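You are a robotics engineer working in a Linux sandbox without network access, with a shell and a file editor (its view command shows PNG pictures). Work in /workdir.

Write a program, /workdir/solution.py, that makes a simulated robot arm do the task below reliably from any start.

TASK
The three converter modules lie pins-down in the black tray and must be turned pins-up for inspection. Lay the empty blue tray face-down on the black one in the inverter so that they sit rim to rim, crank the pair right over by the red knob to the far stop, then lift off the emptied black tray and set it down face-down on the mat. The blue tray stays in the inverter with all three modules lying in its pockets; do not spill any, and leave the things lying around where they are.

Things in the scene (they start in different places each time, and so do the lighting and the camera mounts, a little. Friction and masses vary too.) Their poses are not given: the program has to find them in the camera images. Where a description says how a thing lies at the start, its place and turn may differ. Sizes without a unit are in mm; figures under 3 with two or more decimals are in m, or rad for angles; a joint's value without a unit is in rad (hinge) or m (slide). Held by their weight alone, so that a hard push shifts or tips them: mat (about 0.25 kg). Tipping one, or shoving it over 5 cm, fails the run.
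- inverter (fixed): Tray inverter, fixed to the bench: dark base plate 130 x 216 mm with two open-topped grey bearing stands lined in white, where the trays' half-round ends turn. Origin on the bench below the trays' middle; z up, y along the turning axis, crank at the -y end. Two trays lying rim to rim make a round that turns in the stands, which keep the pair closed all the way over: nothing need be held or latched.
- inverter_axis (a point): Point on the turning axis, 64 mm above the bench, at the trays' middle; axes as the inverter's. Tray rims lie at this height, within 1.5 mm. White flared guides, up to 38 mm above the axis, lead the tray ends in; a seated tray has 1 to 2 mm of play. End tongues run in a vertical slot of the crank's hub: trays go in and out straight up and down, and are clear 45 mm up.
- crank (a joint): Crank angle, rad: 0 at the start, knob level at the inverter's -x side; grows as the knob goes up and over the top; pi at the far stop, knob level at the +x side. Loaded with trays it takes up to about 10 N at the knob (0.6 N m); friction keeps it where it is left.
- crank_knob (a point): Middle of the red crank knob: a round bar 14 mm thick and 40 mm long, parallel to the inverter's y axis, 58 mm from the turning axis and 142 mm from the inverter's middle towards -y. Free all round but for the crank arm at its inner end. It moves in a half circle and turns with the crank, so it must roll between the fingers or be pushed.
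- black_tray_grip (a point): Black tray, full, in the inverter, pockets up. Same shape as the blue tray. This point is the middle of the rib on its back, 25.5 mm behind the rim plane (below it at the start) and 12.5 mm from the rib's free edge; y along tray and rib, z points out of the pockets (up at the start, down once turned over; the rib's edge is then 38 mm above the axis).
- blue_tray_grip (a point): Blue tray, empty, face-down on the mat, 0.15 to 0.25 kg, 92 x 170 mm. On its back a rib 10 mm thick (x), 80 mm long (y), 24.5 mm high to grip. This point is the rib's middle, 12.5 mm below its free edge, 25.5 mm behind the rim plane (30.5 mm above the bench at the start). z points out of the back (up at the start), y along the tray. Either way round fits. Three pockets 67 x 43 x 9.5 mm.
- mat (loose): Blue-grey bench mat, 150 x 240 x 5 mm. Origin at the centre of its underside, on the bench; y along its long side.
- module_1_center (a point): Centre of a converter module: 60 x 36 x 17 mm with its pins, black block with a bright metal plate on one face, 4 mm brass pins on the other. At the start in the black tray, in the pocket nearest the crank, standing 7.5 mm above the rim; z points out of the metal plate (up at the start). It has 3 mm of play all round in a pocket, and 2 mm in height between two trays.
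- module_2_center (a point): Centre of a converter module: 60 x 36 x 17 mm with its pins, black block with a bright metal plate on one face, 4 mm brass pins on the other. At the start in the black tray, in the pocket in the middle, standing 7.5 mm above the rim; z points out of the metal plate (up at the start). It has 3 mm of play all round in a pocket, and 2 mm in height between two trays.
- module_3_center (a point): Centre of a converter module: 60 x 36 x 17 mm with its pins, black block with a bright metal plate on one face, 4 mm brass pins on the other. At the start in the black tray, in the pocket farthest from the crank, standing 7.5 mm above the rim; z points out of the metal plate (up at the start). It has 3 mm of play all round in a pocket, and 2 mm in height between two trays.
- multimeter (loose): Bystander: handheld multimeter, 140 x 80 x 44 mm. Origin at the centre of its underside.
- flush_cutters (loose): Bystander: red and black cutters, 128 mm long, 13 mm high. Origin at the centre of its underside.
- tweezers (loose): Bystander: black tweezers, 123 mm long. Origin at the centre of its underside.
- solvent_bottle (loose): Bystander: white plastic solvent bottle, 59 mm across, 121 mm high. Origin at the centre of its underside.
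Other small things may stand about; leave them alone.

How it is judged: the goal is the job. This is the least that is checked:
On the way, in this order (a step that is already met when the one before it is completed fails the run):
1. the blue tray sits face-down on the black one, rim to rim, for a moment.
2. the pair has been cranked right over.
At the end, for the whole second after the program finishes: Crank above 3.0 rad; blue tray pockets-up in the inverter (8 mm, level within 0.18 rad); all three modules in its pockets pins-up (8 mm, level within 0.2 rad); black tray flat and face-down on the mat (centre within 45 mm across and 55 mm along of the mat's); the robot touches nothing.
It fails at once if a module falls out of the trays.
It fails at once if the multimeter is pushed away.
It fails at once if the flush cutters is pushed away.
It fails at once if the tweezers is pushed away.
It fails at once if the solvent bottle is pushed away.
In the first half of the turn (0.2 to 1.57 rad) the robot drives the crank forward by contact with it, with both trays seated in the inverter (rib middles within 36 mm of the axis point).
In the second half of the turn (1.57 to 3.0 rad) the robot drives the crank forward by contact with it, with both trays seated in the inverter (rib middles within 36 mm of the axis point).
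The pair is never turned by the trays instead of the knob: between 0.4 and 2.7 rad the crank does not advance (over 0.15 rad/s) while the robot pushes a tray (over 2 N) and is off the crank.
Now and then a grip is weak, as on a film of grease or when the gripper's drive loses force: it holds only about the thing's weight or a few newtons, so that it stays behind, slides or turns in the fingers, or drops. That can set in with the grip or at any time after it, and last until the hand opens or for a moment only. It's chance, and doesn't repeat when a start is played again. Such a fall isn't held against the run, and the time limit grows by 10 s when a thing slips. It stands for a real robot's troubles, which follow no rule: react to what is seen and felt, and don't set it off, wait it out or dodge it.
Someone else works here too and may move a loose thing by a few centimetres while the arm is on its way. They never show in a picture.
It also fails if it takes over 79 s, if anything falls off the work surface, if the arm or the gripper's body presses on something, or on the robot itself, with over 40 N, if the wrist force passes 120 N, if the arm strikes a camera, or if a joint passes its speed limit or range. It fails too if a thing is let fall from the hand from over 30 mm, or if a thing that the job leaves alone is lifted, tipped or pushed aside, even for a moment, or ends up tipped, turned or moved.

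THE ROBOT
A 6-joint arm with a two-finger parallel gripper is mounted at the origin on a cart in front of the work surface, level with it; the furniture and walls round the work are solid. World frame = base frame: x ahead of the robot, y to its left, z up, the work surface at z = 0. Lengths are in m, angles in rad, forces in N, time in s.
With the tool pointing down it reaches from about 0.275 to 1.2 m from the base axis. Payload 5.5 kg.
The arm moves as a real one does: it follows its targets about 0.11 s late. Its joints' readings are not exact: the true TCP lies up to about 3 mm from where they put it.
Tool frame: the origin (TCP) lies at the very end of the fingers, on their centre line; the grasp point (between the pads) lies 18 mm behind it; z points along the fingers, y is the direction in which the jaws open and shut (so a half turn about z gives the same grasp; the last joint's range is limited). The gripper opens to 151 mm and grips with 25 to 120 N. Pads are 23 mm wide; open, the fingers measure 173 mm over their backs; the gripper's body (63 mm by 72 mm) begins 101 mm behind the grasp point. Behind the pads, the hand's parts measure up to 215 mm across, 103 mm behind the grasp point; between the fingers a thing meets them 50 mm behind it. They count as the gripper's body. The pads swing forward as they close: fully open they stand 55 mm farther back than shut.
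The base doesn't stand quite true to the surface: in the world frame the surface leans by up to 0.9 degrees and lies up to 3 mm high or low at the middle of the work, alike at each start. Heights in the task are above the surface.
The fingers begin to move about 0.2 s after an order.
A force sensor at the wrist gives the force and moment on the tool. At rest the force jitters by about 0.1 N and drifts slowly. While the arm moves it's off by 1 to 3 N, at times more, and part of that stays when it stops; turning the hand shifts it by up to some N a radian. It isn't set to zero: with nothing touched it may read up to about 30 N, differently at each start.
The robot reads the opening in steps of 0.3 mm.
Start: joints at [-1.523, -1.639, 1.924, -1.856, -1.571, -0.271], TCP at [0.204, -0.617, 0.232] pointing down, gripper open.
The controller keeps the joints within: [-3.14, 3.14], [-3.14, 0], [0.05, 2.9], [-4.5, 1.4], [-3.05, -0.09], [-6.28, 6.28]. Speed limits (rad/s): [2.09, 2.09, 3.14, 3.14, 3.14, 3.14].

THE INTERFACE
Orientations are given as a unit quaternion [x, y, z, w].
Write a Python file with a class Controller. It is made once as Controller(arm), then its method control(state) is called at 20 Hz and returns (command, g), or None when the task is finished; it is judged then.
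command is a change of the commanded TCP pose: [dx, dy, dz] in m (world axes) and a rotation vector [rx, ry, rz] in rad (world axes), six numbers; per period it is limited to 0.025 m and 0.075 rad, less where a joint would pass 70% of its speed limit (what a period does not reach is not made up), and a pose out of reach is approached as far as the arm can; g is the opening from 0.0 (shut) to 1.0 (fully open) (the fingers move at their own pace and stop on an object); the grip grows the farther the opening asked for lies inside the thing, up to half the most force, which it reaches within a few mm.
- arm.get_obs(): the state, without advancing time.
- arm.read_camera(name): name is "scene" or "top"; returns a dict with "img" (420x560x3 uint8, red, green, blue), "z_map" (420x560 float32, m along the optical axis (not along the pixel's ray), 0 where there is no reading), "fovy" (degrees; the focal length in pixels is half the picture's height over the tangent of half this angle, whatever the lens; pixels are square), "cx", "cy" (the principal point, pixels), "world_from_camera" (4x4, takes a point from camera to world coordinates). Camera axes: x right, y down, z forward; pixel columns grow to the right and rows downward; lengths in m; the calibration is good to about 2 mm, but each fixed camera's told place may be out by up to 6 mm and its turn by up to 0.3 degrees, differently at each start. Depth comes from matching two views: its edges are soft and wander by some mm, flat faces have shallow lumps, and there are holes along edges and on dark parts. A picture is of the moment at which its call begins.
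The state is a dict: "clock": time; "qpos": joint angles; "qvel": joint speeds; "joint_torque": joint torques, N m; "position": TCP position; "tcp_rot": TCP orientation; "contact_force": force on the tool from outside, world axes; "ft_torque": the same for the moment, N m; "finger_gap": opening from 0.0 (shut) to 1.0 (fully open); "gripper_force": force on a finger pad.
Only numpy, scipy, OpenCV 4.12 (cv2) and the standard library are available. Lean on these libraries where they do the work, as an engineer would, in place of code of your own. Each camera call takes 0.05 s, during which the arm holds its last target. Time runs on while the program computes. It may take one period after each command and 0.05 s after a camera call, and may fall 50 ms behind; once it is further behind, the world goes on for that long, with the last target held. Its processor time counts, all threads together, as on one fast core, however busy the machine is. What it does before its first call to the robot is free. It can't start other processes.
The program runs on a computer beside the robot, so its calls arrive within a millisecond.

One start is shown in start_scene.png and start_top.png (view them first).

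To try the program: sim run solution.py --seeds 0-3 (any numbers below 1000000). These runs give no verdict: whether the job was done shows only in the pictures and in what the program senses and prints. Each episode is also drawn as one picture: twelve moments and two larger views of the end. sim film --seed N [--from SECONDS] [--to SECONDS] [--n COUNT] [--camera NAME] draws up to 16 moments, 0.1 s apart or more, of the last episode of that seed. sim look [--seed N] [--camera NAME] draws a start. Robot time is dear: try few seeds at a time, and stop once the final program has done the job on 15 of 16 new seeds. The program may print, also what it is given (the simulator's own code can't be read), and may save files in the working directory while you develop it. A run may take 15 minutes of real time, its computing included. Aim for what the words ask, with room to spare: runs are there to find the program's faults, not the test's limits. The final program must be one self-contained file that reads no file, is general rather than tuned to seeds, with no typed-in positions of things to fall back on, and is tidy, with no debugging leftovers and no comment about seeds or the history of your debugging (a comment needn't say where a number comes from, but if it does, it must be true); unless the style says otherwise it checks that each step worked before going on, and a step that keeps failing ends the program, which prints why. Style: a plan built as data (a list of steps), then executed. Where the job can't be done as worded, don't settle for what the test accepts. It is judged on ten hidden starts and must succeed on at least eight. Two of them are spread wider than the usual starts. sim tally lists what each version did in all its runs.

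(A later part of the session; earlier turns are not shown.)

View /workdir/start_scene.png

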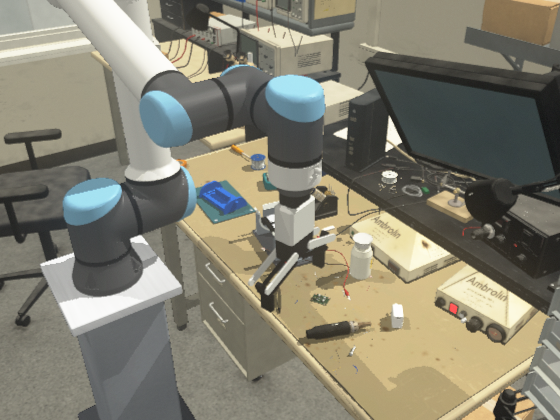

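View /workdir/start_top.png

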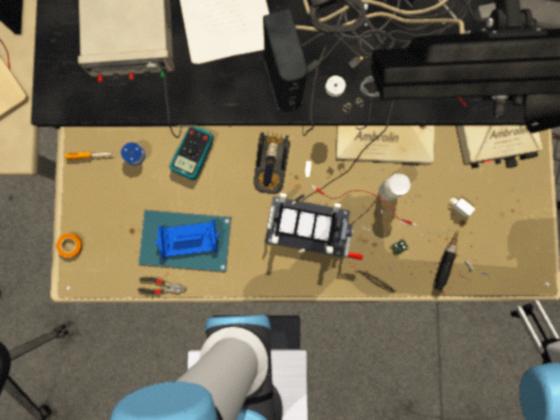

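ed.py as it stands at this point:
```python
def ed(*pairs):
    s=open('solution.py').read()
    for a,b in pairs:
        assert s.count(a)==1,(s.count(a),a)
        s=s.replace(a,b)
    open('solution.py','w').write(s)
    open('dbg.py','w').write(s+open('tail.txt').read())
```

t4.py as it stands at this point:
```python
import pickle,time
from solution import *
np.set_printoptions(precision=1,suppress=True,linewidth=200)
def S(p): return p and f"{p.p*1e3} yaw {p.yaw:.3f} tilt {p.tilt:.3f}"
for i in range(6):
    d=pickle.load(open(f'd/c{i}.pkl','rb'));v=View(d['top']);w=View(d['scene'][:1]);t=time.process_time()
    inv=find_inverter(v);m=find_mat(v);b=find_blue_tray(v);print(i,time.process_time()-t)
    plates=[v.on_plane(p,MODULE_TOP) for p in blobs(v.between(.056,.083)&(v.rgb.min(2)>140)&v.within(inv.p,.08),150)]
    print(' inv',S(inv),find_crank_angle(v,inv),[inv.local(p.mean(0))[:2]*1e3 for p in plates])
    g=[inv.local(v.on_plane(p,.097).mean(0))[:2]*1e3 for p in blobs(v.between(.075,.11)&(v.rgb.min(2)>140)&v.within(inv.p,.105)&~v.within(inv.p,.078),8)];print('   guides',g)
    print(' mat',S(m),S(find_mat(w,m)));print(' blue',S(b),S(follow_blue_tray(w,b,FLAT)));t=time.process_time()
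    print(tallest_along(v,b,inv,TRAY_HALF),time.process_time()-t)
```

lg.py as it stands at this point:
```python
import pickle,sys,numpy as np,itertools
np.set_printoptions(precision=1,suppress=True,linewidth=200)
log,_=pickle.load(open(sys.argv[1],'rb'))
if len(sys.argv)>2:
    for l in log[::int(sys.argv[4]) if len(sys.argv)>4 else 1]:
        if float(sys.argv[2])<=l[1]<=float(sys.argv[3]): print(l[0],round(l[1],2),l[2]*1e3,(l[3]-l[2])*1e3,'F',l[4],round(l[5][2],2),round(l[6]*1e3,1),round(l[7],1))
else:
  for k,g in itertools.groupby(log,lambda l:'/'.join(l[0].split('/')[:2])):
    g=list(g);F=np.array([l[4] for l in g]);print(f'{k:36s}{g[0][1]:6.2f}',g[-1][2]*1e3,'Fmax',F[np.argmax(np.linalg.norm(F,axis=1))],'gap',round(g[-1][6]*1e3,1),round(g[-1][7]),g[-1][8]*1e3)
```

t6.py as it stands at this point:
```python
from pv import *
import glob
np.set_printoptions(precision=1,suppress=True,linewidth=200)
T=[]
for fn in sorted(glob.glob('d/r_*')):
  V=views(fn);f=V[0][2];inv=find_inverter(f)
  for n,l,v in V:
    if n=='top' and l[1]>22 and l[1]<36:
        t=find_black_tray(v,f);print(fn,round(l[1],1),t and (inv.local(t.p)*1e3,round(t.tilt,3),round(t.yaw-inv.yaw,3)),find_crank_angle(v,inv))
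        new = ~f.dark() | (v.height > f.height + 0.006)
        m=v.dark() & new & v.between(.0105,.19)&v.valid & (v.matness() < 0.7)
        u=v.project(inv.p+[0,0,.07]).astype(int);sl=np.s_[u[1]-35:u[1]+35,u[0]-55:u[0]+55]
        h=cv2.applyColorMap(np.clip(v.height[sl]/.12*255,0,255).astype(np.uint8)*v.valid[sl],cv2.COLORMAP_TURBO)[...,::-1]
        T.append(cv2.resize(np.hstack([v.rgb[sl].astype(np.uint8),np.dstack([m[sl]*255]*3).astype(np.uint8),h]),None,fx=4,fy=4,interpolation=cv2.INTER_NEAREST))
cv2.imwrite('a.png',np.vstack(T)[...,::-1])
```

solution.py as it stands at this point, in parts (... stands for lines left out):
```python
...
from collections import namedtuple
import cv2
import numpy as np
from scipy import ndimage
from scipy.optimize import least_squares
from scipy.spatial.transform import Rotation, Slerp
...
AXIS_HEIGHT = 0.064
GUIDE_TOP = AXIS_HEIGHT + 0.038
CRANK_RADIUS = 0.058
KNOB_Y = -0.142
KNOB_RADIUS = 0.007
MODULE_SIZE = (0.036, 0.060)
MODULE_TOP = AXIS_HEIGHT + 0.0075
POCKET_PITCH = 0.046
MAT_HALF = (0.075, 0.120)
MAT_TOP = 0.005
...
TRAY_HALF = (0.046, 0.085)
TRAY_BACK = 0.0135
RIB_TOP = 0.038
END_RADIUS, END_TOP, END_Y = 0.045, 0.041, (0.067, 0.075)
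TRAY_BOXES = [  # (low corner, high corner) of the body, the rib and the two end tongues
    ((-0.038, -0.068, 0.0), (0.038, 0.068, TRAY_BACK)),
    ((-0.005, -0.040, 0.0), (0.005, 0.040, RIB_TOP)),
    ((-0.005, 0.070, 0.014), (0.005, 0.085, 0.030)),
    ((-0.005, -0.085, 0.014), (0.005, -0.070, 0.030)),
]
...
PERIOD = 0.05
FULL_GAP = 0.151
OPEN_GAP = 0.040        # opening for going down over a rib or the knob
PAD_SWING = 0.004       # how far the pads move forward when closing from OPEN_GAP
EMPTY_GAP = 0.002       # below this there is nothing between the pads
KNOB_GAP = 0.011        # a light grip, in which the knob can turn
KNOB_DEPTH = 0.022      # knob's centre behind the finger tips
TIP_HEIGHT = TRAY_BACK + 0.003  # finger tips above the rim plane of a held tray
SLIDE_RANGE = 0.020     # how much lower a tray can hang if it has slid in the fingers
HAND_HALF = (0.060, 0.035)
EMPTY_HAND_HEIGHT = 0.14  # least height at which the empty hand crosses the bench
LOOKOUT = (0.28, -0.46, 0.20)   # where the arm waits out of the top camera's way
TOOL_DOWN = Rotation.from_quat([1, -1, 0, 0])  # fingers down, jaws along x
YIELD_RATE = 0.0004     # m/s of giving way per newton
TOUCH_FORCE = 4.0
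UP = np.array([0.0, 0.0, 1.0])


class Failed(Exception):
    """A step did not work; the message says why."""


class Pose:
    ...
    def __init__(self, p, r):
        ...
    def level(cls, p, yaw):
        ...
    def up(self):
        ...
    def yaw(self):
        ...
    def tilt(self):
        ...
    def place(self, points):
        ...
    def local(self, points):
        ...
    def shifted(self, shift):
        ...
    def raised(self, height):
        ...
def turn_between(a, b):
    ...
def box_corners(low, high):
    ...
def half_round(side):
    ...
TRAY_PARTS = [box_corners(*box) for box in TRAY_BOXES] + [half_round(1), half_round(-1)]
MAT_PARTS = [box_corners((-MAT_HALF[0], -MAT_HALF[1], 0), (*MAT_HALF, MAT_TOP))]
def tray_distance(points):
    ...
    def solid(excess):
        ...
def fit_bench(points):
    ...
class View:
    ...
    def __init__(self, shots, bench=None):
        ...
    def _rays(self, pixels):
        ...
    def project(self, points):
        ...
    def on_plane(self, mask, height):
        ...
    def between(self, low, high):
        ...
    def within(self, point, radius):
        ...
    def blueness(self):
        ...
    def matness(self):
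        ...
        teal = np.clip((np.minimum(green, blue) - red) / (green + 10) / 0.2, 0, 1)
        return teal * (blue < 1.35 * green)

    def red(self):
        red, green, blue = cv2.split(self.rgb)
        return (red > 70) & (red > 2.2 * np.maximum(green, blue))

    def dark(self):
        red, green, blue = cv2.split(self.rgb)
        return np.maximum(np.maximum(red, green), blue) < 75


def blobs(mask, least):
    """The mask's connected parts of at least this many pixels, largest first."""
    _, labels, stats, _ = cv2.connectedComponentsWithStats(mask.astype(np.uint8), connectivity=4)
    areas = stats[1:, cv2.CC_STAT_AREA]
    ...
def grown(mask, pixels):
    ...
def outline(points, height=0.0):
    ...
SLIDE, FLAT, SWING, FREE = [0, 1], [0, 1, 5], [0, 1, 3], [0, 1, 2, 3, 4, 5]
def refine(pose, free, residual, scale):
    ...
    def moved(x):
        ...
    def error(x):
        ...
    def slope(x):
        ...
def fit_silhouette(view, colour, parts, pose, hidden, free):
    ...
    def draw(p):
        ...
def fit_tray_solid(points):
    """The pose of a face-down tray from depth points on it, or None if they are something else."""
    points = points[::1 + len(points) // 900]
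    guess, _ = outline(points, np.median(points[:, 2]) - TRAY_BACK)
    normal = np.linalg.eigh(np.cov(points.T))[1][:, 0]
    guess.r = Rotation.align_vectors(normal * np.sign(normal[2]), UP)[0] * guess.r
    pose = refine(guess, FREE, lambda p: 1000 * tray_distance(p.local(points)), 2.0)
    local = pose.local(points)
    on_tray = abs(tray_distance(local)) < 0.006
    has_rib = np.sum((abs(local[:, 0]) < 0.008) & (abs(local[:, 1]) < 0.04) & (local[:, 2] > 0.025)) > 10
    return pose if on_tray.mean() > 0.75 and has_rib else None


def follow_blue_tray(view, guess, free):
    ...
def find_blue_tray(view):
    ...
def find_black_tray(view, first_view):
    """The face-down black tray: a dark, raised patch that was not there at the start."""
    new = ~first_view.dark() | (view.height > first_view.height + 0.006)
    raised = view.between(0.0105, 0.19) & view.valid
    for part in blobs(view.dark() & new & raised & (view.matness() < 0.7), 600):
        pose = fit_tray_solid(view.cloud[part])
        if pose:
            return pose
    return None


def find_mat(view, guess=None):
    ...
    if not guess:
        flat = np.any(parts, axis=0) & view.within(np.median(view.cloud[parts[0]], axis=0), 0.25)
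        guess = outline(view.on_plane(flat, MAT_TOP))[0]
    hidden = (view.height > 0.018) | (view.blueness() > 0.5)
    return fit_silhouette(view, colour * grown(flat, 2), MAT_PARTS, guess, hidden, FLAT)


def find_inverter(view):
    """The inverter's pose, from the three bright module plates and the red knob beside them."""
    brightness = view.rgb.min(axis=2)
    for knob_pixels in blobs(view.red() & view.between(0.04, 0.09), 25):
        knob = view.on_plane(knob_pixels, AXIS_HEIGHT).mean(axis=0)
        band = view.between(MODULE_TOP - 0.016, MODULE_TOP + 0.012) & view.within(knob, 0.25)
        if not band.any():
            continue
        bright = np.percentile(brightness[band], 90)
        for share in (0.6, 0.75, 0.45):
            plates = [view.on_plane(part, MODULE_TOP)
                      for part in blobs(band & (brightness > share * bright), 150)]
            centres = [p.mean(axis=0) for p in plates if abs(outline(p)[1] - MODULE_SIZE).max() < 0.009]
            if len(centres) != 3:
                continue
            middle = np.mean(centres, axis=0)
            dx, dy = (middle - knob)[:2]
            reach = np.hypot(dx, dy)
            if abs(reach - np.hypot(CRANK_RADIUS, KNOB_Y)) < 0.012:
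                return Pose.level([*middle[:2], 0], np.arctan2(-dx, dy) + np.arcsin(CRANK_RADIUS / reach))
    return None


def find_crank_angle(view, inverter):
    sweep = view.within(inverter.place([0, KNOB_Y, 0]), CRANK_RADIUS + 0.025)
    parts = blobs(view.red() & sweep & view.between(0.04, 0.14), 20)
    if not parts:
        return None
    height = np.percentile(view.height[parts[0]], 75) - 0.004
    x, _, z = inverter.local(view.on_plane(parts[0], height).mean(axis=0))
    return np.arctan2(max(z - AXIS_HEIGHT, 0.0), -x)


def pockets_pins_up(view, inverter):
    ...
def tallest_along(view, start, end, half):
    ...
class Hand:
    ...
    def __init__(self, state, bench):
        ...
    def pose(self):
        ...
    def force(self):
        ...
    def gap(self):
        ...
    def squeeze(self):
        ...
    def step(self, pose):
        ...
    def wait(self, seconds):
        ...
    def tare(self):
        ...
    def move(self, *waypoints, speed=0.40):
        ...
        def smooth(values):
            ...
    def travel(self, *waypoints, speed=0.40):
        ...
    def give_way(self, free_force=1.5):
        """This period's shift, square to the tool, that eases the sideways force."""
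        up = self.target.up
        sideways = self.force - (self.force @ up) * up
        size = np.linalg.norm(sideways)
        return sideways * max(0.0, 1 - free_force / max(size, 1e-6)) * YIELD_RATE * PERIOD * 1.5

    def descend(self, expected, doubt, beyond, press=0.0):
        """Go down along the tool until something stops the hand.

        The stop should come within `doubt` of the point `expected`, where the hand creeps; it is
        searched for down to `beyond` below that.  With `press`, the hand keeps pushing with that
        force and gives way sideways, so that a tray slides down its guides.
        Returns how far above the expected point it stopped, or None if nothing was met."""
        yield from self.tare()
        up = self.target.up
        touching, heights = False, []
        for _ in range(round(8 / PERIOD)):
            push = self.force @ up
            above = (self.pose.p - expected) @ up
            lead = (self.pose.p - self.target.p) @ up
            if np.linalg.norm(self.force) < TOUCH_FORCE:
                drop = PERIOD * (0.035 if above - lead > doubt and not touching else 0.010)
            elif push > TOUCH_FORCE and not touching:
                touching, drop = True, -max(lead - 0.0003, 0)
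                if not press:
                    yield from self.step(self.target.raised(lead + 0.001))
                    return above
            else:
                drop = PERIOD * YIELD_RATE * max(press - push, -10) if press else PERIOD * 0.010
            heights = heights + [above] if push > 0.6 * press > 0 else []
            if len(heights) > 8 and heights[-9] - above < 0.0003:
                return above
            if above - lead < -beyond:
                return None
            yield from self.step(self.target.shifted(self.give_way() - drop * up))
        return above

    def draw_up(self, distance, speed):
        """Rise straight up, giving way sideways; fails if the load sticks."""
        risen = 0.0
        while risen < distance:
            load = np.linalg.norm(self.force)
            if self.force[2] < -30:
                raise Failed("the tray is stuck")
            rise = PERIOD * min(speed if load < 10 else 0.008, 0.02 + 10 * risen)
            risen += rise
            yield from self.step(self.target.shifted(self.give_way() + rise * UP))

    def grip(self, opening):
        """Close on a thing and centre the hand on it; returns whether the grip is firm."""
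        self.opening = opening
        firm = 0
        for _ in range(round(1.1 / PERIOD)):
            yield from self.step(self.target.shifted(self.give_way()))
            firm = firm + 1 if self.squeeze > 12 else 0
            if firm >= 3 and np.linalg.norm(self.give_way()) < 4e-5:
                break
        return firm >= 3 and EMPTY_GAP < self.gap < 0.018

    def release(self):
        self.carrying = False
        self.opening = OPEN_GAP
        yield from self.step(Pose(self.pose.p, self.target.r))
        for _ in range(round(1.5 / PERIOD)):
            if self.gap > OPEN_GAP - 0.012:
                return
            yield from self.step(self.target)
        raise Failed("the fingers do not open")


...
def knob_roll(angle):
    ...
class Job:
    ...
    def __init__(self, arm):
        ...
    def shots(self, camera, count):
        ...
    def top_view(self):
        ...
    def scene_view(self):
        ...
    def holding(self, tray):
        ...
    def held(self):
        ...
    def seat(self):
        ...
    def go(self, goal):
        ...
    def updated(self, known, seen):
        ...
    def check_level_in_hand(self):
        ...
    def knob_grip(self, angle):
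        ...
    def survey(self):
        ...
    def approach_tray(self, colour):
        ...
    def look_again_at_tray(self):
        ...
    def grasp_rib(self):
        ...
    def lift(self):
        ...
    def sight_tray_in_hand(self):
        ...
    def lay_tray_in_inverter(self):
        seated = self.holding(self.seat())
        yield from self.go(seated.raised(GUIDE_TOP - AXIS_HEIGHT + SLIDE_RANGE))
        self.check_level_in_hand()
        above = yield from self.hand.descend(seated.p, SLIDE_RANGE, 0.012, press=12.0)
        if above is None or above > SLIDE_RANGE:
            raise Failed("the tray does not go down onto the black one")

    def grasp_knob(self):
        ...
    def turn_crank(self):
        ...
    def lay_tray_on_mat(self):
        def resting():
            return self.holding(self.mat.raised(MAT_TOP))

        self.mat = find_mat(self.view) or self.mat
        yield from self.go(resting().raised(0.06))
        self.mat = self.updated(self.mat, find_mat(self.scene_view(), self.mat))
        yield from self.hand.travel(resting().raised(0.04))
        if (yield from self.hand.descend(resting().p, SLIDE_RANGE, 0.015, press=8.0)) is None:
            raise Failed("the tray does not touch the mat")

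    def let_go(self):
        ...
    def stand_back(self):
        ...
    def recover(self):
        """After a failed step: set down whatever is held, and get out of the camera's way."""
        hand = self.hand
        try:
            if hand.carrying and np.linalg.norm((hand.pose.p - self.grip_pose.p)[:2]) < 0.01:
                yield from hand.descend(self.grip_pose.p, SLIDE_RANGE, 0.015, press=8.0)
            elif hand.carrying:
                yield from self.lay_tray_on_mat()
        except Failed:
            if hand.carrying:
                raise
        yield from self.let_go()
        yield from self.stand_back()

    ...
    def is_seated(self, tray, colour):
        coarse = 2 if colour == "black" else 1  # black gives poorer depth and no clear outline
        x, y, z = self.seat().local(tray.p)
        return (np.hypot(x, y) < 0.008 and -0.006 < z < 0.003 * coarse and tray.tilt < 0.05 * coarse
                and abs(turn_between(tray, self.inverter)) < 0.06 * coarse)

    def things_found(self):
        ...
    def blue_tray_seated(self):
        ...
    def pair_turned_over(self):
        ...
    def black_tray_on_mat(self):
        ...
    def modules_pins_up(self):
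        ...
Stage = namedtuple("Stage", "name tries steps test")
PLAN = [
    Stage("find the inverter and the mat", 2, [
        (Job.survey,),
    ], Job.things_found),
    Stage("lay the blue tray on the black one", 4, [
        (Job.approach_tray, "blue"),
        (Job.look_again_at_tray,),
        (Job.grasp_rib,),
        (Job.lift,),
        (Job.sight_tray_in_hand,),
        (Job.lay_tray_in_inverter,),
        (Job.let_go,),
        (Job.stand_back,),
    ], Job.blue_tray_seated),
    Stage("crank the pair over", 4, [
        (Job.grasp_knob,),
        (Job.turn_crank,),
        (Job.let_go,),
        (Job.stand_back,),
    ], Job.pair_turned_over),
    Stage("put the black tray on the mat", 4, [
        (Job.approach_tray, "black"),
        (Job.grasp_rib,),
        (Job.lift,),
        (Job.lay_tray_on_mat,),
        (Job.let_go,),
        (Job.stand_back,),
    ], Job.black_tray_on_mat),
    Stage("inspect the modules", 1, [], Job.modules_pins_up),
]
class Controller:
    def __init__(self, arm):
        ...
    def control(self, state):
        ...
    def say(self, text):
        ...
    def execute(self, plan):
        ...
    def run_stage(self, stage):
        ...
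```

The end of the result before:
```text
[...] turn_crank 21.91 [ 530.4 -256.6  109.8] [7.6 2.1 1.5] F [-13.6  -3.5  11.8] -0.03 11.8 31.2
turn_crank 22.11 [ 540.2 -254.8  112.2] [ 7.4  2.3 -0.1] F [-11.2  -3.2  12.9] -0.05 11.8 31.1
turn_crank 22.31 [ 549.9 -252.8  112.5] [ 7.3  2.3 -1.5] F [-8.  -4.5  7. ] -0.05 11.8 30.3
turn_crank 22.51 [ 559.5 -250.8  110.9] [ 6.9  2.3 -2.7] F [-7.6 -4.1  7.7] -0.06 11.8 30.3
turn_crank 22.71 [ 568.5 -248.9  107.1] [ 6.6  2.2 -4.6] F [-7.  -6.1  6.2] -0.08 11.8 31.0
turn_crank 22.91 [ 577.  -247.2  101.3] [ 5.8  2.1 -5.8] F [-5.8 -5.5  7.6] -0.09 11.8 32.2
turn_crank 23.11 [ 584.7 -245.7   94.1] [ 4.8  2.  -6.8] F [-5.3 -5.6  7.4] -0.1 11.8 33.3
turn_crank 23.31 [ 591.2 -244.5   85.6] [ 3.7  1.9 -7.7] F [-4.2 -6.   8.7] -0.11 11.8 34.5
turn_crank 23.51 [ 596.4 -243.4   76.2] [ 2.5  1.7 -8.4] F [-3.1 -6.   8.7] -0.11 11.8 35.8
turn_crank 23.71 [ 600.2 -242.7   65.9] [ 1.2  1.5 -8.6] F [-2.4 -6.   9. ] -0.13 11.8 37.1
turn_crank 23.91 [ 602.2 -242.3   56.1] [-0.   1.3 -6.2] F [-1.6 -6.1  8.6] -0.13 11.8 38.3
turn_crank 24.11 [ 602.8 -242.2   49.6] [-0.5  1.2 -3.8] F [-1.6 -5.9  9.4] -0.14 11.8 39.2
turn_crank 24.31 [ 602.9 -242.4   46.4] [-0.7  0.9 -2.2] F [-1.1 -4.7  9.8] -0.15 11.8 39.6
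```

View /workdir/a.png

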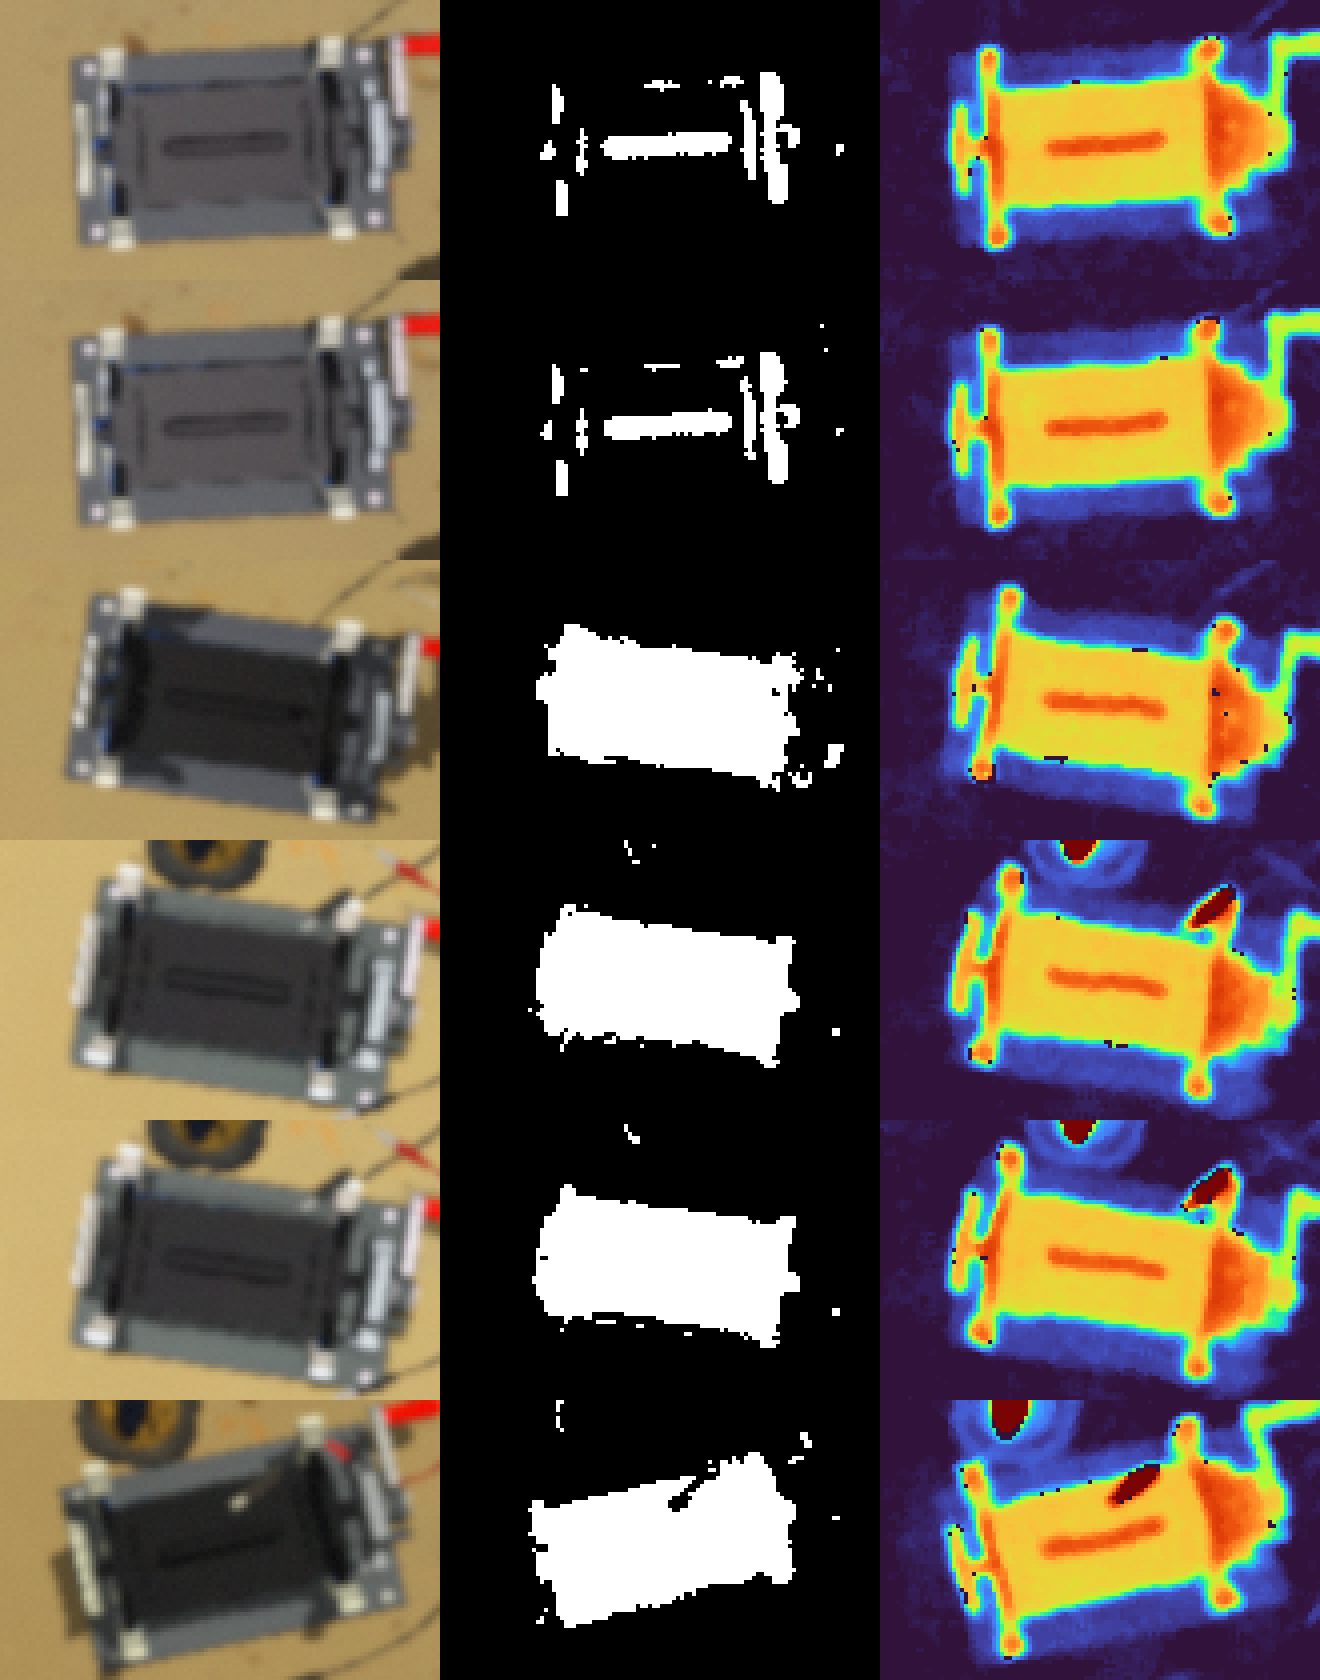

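```bash
cd /workdir; cat > e3.py <<'E'
from ed import ed
s=open('solution.py').read()
a=s.index("    def descend(self");b=s.index("    def draw_up(")
g0=s.index("    def grip(self");g1=s.index("    def release(")
ed((s[a:b],'''    def descend(self, expected, doubt, beyond):
        """Go down along the tool until it touches something, giving way sideways.

        The hand creeps from `doubt` above the expected point, and stops `beyond` below it.
        Returns how far above that point it touched, or None if it met nothing."""
        yield from self.tare()
        up = self.target.up
        while self.force @ up < TOUCH_FORCE:
            above = (self.target.p - expected) @ up
            if above < -beyond:
                return None
            free = above > doubt and np.linalg.norm(self.force) < TOUCH_FORCE
            drop = PERIOD * (0.035 if free else CREEP_SPEED)
            yield from self.step(self.target.shifted(self.give_way() - drop * up))
        above = (self.pose.p - expected) @ up
        yield from self.step(self.target.raised((self.pose.p - self.target.p) @ up))
        return above

    def press(self, expected, wiggle=0.0):
        """Push a held tray down until it sinks no further; returns its height above `expected`.

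        While the tray is still too high, the hand circles with the radius `wiggle`, so that
        friction cannot hold it on a guide."""
        up = self.target.up
        heights, phase, circling = [], 0.0, np.zeros(3)
        for _ in range(round(6 / PERIOD)):
            push = self.force @ up
            above = (self.pose.p - expected) @ up
            caught = wiggle > 0 and above > 0.004
            patience = round((1.6 if caught else 0.3) / PERIOD)
            heights.append(above)
            if above < -0.015 or (push > TOUCH_FORCE and len(heights) > patience
                                  and heights[-patience] - above < (0.0015 if caught else 0.0004)):
                break
            phase += 2 * np.pi * 1.2 * PERIOD
            circle = self.target.r.apply([np.sin(phase), 0.5 * np.cos(phase), 0]) * wiggle * caught
            sway = 0.5 * (circle - circling)
            circling += sway
            drop = PERIOD * (CREEP_SPEED if push < 2 else YIELD_RATE * (PRESS_FORCE - push))
            yield from self.step(self.target.shifted(self.give_way() + sway - drop * up))
        return above

    def set_down(self, expected, wiggle=0.0):
        """Lower a held tray until it rests; returns its height above `expected`."""
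        if (yield from self.descend(expected, SLIDE_RANGE, 0.015)) is None:
            raise Failed("there is nothing under the tray")
        return (yield from self.press(expected, wiggle))

'''),
(s[g0:g1],'''    def grip(self, opening):
        """Close on the rib or the knob, slowly enough for the hand to centre itself on it.

        Returns whether the grip is firm."""
        for self.opening in np.arange(0.022, 0.010, -0.016 * PERIOD):
            yield from self.step(self.target.shifted(self.give_way()))
        self.opening = opening
        firm = 0
        for _ in range(round(0.9 / PERIOD)):
            yield from self.step(self.target.shifted(self.give_way()))
            firm = firm + 1 if self.squeeze > 12 else 0
            if firm >= 6 and np.linalg.norm(self.give_way()) < 4e-5:
                break
        return firm >= 3 and EMPTY_GAP < self.gap < 0.018

'''),
("TOUCH_FORCE = 4.0\n","CREEP_SPEED = 0.010\nTOUCH_FORCE = 4.0\nPRESS_FORCE = 9.0\n"),
("""        above = yield from self.hand.descend(seated.p, SLIDE_RANGE, 0.012, press=12.0)
        if above is None or above > SLIDE_RANGE:""","""        if (yield from self.hand.set_down(seated.p, wiggle=0.003)) > SLIDE_RANGE:"""),
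("""        if (yield from self.hand.descend(resting().p, SLIDE_RANGE, 0.015, press=8.0)) is None:
            raise Failed("the tray does not touch the mat")
""","""        yield from self.hand.set_down(resting().p)
"""),
("hand.descend(self.grip_pose.p, SLIDE_RANGE, 0.015, press=8.0)","hand.set_down(self.grip_pose.p)"),
("""    def dark(self):
        red, green, blue = cv2.split(self.rgb)
        return np.maximum(np.maximum(red, green), blue) < 75
""",'''    def black(self):
        """Black plastic, which shines up to a middle grey under a lamp."""
        red, green, blue = cv2.split(self.rgb)
        most, least = np.maximum(np.maximum(red, green), blue), np.minimum(np.minimum(red, green), blue)
        return (most < 150) & (most - least < 12 + 0.15 * most)
'''),
("""    new = ~first_view.dark() | (view.height > first_view.height + 0.006)
""","""    recoloured = abs(view.rgb - first_view.rgb).max(axis=2) > 50
    new = recoloured | (view.height > first_view.height + 0.006)
"""),
("view.dark() & new & raised & (view.matness() < 0.7)","view.black() & new & raised"),
("a dark, raised patch","a black, raised patch"),
("""    pose = refine(guess, FREE, lambda p: 1000 * tray_distance(p.local(points)), 2.0)
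    local = pose.local(points)
    on_tray = abs(tray_distance(local)) < 0.006
""","""    pose, on_tray = guess, np.ones(len(points), bool)
    for band in (0.004, 0.003, 0.006):
        pose = refine(pose, FREE, lambda p: 1000 * tray_distance(p.local(points[on_tray])), 1.5)
        local = pose.local(points)
        on_tray = abs(tray_distance(local)) < band
        if on_tray.mean() < 0.3:
            return None
"""),
("on_tray.mean() > 0.75","on_tray.mean() > 0.7"),
("""        knob = view.on_plane(knob_pixels, AXIS_HEIGHT).mean(axis=0)
""","""        knob = knob_centre(view, knob_pixels, AXIS_HEIGHT)
"""),
("view.on_plane(parts[0], height).mean(axis=0))","knob_centre(view, parts[0], height))"),
("def find_inverter(view):",'''def knob_centre(view, pixels, height):
    """The centre of the knob's redness, which the shadow beside it does not pull aside."""
    around = grown(pixels, 2)
    redness = view.rgb[around] @ [1, -1, 0]
    return np.average(view.on_plane(around, height), axis=0, weights=np.maximum(redness - 0.3 * redness.max(), 0))


def find_inverter(view):'''),
)
E
python3 e3.py; export OMP_NUM_THREADS=1; python3 t4.py | grep -E "inv|guides|blue"; sed -i 's/new = ~f.dark().*/new = (abs(v.rgb-f.rgb).max(2)>50)|(v.height > f.height + 0.006)/; s/v.dark()/v.black()/; s/ & (v.matness() < 0.7)//; s/l\[1\]<36/l[1]<60/' t6.py; python3 t6.py
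```

```text
 inv [ 506.7 -110.1    0. ] yaw -0.213 tilt 0.000 0.005934675381172161 [array([-0.6,  0.2]), array([-0.3, 45.6]), array([  0.7, -45.8])]
   guides [array([ -2.4, -99.5]), array([-0.8, 91.3]), array([ 57. , -70.4]), array([57.9, 70.6]), array([-54.9,  72.5]), array([-53.9, -68.6])]
 blue [552.6 282.7   5.1] yaw 0.286 tilt 0.000 [549.9 284.8   5.1] yaw 0.282 tilt 0.000
 inv [ 513.4 -106.5    0. ] yaw 0.206 tilt 0.000 0.0 [array([ 1.2, 45. ]), array([0.5, 0.5]), array([ -0.7, -45.3])]
   guides [array([ -0.5, -99.1]), array([-0.1, 91.8]), array([-53.1,  71.3]), array([-55.6, -69.4])]
 blue [500.8 244.7   4.8] yaw 0.016 tilt 0.000 [506.3 237.6   4.8] yaw 0.010 tilt 0.000
 inv [ 412.1 -178.3    0. ] yaw -0.175 tilt 0.000 0.0 [array([ 0.8, 46.1]), array([-0.1, -0.2]), array([ -0.7, -45.8])]
   guides [array([-0.5, 92.3]), array([ 57. , -69.6]), array([55.4, 72. ]), array([-56.9, -69.4]), array([  8.6, -98.9]), array([-52.5,  73.1])]
 blue [423.5 238.7   5.3] yaw -0.094 tilt 0.000 [415.7 245.    5.3] yaw -0.088 tilt 0.000
 inv [ 406.9 -178.2    0. ] yaw 0.037 tilt 0.000 0.0 [array([ 0.6, 45.5]), array([-0.3, -0.1]), array([ -0.6, -44.9])]
   guides [array([  0.6, -97.7]), array([ 3.4, 92.1]), array([-54.7, -69.7]), array([-54.3,  71.9]), array([ 56. , -68.5]), array([56.3, 72.3])]
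 blue [520.  230.9   4.8] yaw -0.062 tilt 0.000 [517.9 233.8   4.8] yaw -0.063 tilt 0.000
 inv [499.5 -66.5   0. ] yaw -0.187 tilt 0.000 0.0 [array([ 0.2, 45.8]), array([ 0.3, -0.7]), array([ -0.4, -45.3])]
   guides [array([ -1. , -99.5]), array([-1.7, 90.2]), array([55.1, 69.7]), array([ 54.1, -71.8]), array([-54.7,  70.3]), array([-55.9, -68.6])]
 blue [479.5 284.7   4.5] yaw -0.003 tilt 0.000 [474.3 284.3   4.5] yaw -0.009 tilt 0.000
 inv [460.6 -52.4   0. ] yaw -0.091 tilt 0.000 0.017379241113482886 [array([-0.1,  0.4]), array([ -1. , -45.8]), array([ 1.2, 45.4])]
   guides [array([ 1.8, 90.9]), array([ -1.5, -98. ]), array([ 55.4, -70.6]), array([56.6, 72.7]), array([-54.6,  71. ]), array([-55.6, -68.2])]
 blue [490.6 202.4   5.1] yaw 0.317 tilt 0.000 [489.2 204.6   5.1] yaw 0.330 tilt 0.000
d/r_406_178.pkl 24.6 (array([-0.6,  0.8, 62.5]), np.float64(0.034), np.float64(0.037)) 3.141592653589793
d/r_406_178.pkl 30.8 (array([-0.3,  0. , 62.7]), np.float64(0.036), np.float64(0.015)) 3.141592653589793
d/r_406_178.pkl 37.1 (array([-0.4,  0.5, 62.3]), np.float64(0.045), np.float64(0.029)) 3.141592653589793
d/r_406_178.pkl 43.3 (array([-1. , -0.7, 62.4]), np.float64(0.039), np.float64(0.034)) 3.141592653589793
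d/r_412_178.pkl 25.6 (array([ 0.2,  0.2, 61.7]), np.float64(0.057), np.float64(0.017)) 3.13646954902935
d/r_412_178.pkl 40.5 (array([-63.9, 417.5,   5.3]), np.float64(0.01), np.float64(0.272)) 3.1316518402379145
d/r_499_66.pkl 27.3 (array([ 2.4, -0.9, 62.8]), np.float64(0.046), np.float64(0.045)) 3.1219682208756825
d/r_499_66.pkl 35.2 (array([ 2.6, -0.2, 62.8]), np.float64(0.042), np.float64(0.024)) 3.137817617615714
d/r_499_66.pkl 50.9 (array([-65.3, 314.4,   5.2]), np.float64(0.013), np.float64(0.218)) 3.1121421946505703
d/r_513_106.pkl 27.0 (array([ 2.7, -0.4, 62.8]), np.float64(0.053), np.float64(-0.003)) 3.141592653589793
d/r_513_106.pkl 42.8 (array([ 35.8, 322.8,   5.4]), np.float64(0.004), np.float64(-0.235)) 3.141592653589793
```

```bash
cd /workdir; cat > e4.py <<'E'
from ed import ed
ed(("""                return Pose.level([*middle[:2], 0], np.arctan2(-dx, dy) + np.arcsin(CRANK_RADIUS / reach))
""","""                pose = Pose.level([*middle[:2], 0], np.arctan2(-dx, dy) + np.arcsin(CRANK_RADIUS / reach))
                across, along, _ = pose.local(np.array(centres)).T
                row_turn = -np.polyfit(along, across, 1)[0]  # a second, weaker measure of the yaw
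                return Pose.level(pose.p, pose.yaw + row_turn / 3)
"""),
("coarse = 2 if","coarse = 2.5 if"))
E
python3 e4.py; mkdir -p d/old; mv d/r_* d/old; sim run dbg.py --seeds 3,5,6,7; for f in d/r_*; do echo $f; python3 lg.py $f | grep -E "set_down|knob/|crank|draw"; done
```

```text
seed 3: ran (43.93 s, 0.28 s of it while the program computed)
  peaks (forces smoothed over 0.04 s; joint_speed as a share of its limit): {'wrist_N': 29.49, 'joint_speed': 0.51}
  printed:
      0.3 s  find the inverter and the mat: done
     16.1 s  lay the blue tray on the black one: done
     26.7 s  crank the pair over: done
     42.4 s  put the black tray on the mat: done
     42.4 s  inspect the modules: done
     42.4 s  the job is done
    d/r_406_178.pkl offset [ 0.001   0.0018 -0.    ]
seed 5: ran (44.12 s, 0.17 s of it while the program computed)
  peaks (forces smoothed over 0.04 s; joint_speed as a share of its limit): {'wrist_N': 25.59, 'joint_speed': 0.52}
  printed:
      0.3 s  find the inverter and the mat: done
     15.8 s  lay the blue tray on the black one: done
     27.0 s  crank the pair over: done
     42.6 s  put the black tray on the mat: done
     42.6 s  inspect the modules: done
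     42.6 s  the job is done
    d/r_460_52.pkl offset [0.0012 0.0009 0.0033]
seed 6: ran (45.79 s, 0.19 s of it while the program computed)
  peaks (forces smoothed over 0.04 s; joint_speed as a share of its limit): {'wrist_N': 28.64, 'joint_speed': 0.57}
  printed:
      0.3 s  find the inverter and the mat: done
     16.9 s  lay the blue tray on the black one: done
     28.1 s  crank the pair over: done
     44.3 s  put the black tray on the mat: done
     44.3 s  inspect the modules: done
     44.3 s  the job is done
    d/r_496_80.pkl offset [ 0.0012  0.0033 -0.0012]
seed 7: ran (46.04 s, 0.19 s of it while the program computed)
  peaks (forces smoothed over 0.04 s; joint_speed as a share of its limit): {'wrist_N': 25.55, 'joint_speed': 0.51}
  printed:
      0.3 s  find the inverter and the mat: done
     16.9 s  lay the blue tray on the black one: done
     28.3 s  crank the pair over: done
     44.5 s  put the black tray on the mat: done
     44.5 s  inspect the modules: done
     44.5 s  the job is done
    d/r_525_58.pkl offset [0.0003 0.0017 0.0047]
seed 3 drawn, picture: /workdir/pics/film_16_3.png
seed 5 drawn, picture: /workdir/pics/film_16_5.png
seed 6 drawn, picture: /workdir/pics/film_16_6.png
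seed 7 drawn, picture: /workdir/pics/film_16_7.png
4 run
d/r_406_178.pkl
lift/draw_up                          6.88 [518.3 232.2  24.3] Fmax [0.9 0.2 8.3] gap 5.6 61 [-1.2  1.4 -0. ]
lay_tray_in_inverter/set_down        10.08 [ 407.9 -176.4   77.6] Fmax [-3.7  2.9 16. ] gap 5.6 62 [ 1.   1.8 -0. ]
grasp_knob/go                        16.13 [ 354.3 -323.8   79.1] Fmax [1.1 3.8 3.8] gap 40.0 0 [ 1.   1.8 -0. ]
grasp_knob/descend                   17.73 [ 354.4 -324.    45.6] Fmax [0.2 0.  1.9] gap 40.0 0 [ 1.   1.8 -0. ]
grasp_knob/grip                      18.93 [ 353.7 -324.1   40.8] Fmax [-5.2  3.7 10.4] gap 11.8 34 [ 1.   1.8 -0. ]
turn_crank                           20.03 [ 469.5 -320.2   41.3] Fmax [-14.2   4.   19.7] gap 11.8 36 [ 1.   1.8 -0. ]
lift/draw_up                         32.17 [ 407.4 -176.   122.3] Fmax [-1.3 -1.2  7.6] gap 5.3 61 [ 1.   1.8 -0. ]
lay_tray_on_mat/set_down             35.98 [527.8 207.3  23. ] Fmax [-3.6 -0.7 16.4] gap 5.3 62 [ 1.   1.8 -0. ]
d/r_460_52.pkl
lift/draw_up                          6.75 [489.5 203.1  27.7] Fmax [1.3 0.2 7.5] gap 5.6 61 [-0.8  0.7  3.3]
lay_tray_in_inverter/set_down         9.65 [462.1 -51.7  82.6] Fmax [-2.4  1.3 11.7] gap 5.6 63 [1.2 0.9 3.3]
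grasp_knob/go                        15.80 [ 389.5 -190.9   82.5] Fmax [1.5 2.8 4.7] gap 40.0 0 [1.2 0.9 3.3]
grasp_knob/descend                   17.75 [ 389.7 -191.1   49. ] Fmax [-0.1 -0.3  1.8] gap 40.0 0 [1.2 0.9 3.3]
grasp_knob/grip                      18.95 [ 391.1 -191.2   44.2] Fmax [ 9.7  1.2 -1. ] gap 11.8 36 [1.2 0.9 3.3]
turn_crank                           20.05 [ 506.4 -202.4   44.6] Fmax [-16.    5.   20.5] gap 11.8 37 [1.2 0.9 3.3]
lift/draw_up                         32.73 [461.7 -51.4 126.4] Fmax [-0.5  0.2  8.5] gap 5.6 61 [1.2 0.9 3.3]
lay_tray_on_mat/set_down             36.03 [496.1 213.1  25.4] Fmax [-2.9 -0.7 14.7] gap 5.6 62 [1.2 0.9 3.3]
d/r_496_80.pkl
lift/draw_up                          6.95 [464.4 291.8  23.5] Fmax [1.1 0.3 8.4] gap 5.6 61 [ 0.6  3.5 -1.2]
lay_tray_in_inverter/set_down        10.60 [498.  -77.7  77.7] Fmax [-2.8  2.3 13.5] gap 5.6 62 [ 1.2  3.3 -1.2]
grasp_knob/go                        16.95 [ 431.8 -220.    78.1] Fmax [2.1 2.8 3.6] gap 40.0 0 [ 1.2  3.3 -1.2]
grasp_knob/descend                   18.85 [ 432.  -220.3   44.5] Fmax [ 0.2 -0.   2.1] gap 40.0 0 [ 1.2  3.3 -1.2]
grasp_knob/grip                      20.05 [ 430.7 -220.2   39.7] Fmax [-13.2   3.3  14.4] gap 11.8 35 [ 1.2  3.3 -1.2]
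turn_crank                           21.15 [ 546.4 -226.6   40.4] Fmax [-16.5   2.6  20.5] gap 11.8 36 [ 1.2  3.3 -1.2]
lift/draw_up                         33.71 [497.5 -77.4 122.3] Fmax [-1.  -0.2  7.7] gap 5.6 61 [ 1.2  3.3 -1.2]
lay_tray_on_mat/set_down             37.76 [464.7 274.   22. ] Fmax [-3.9 -0.8 17.4] gap 5.6 62 [ 1.2  3.3 -1.2]
d/r_525_58.pkl
lift/draw_up                          7.10 [495.8 184.4  28.5] Fmax [1.2 0.2 7.8] gap 5.6 61 [-0.7  1.   4.7]
lay_tray_in_inverter/set_down        10.50 [525.6 -57.2  84. ] Fmax [-3.1  1.6 12.6] gap 5.6 62 [0.3 1.7 4.7]
grasp_knob/go                        16.95 [ 450.6 -195.2   83.9] Fmax [2.6 1.5 4.2] gap 40.0 0 [0.3 1.7 4.7]
grasp_knob/descend                   18.95 [ 450.9 -195.4   50.3] Fmax [-0.1 -0.4  2.1] gap 40.0 0 [0.3 1.7 4.7]
grasp_knob/grip                      20.15 [ 448.8 -195.2   45.5] Fmax [-15.7   3.7  17.9] gap 11.8 36 [0.3 1.7 4.7]
turn_crank                           21.25 [ 564.  -209.1   46.2] Fmax [-15.9   4.   22.7] gap 11.8 37 [0.3 1.7 4.7]
lift/draw_up                         34.10 [525.  -56.9 127.8] Fmax [-0.8 -0.3  7.5] gap 5.6 61 [0.3 1.7 4.7]
lay_tray_on_mat/set_down             37.95 [515.4 212.2  26.1] Fmax [-2.7 -0.4 14.5] gap 5.6 62 [0.3 1.7 4.7]
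```

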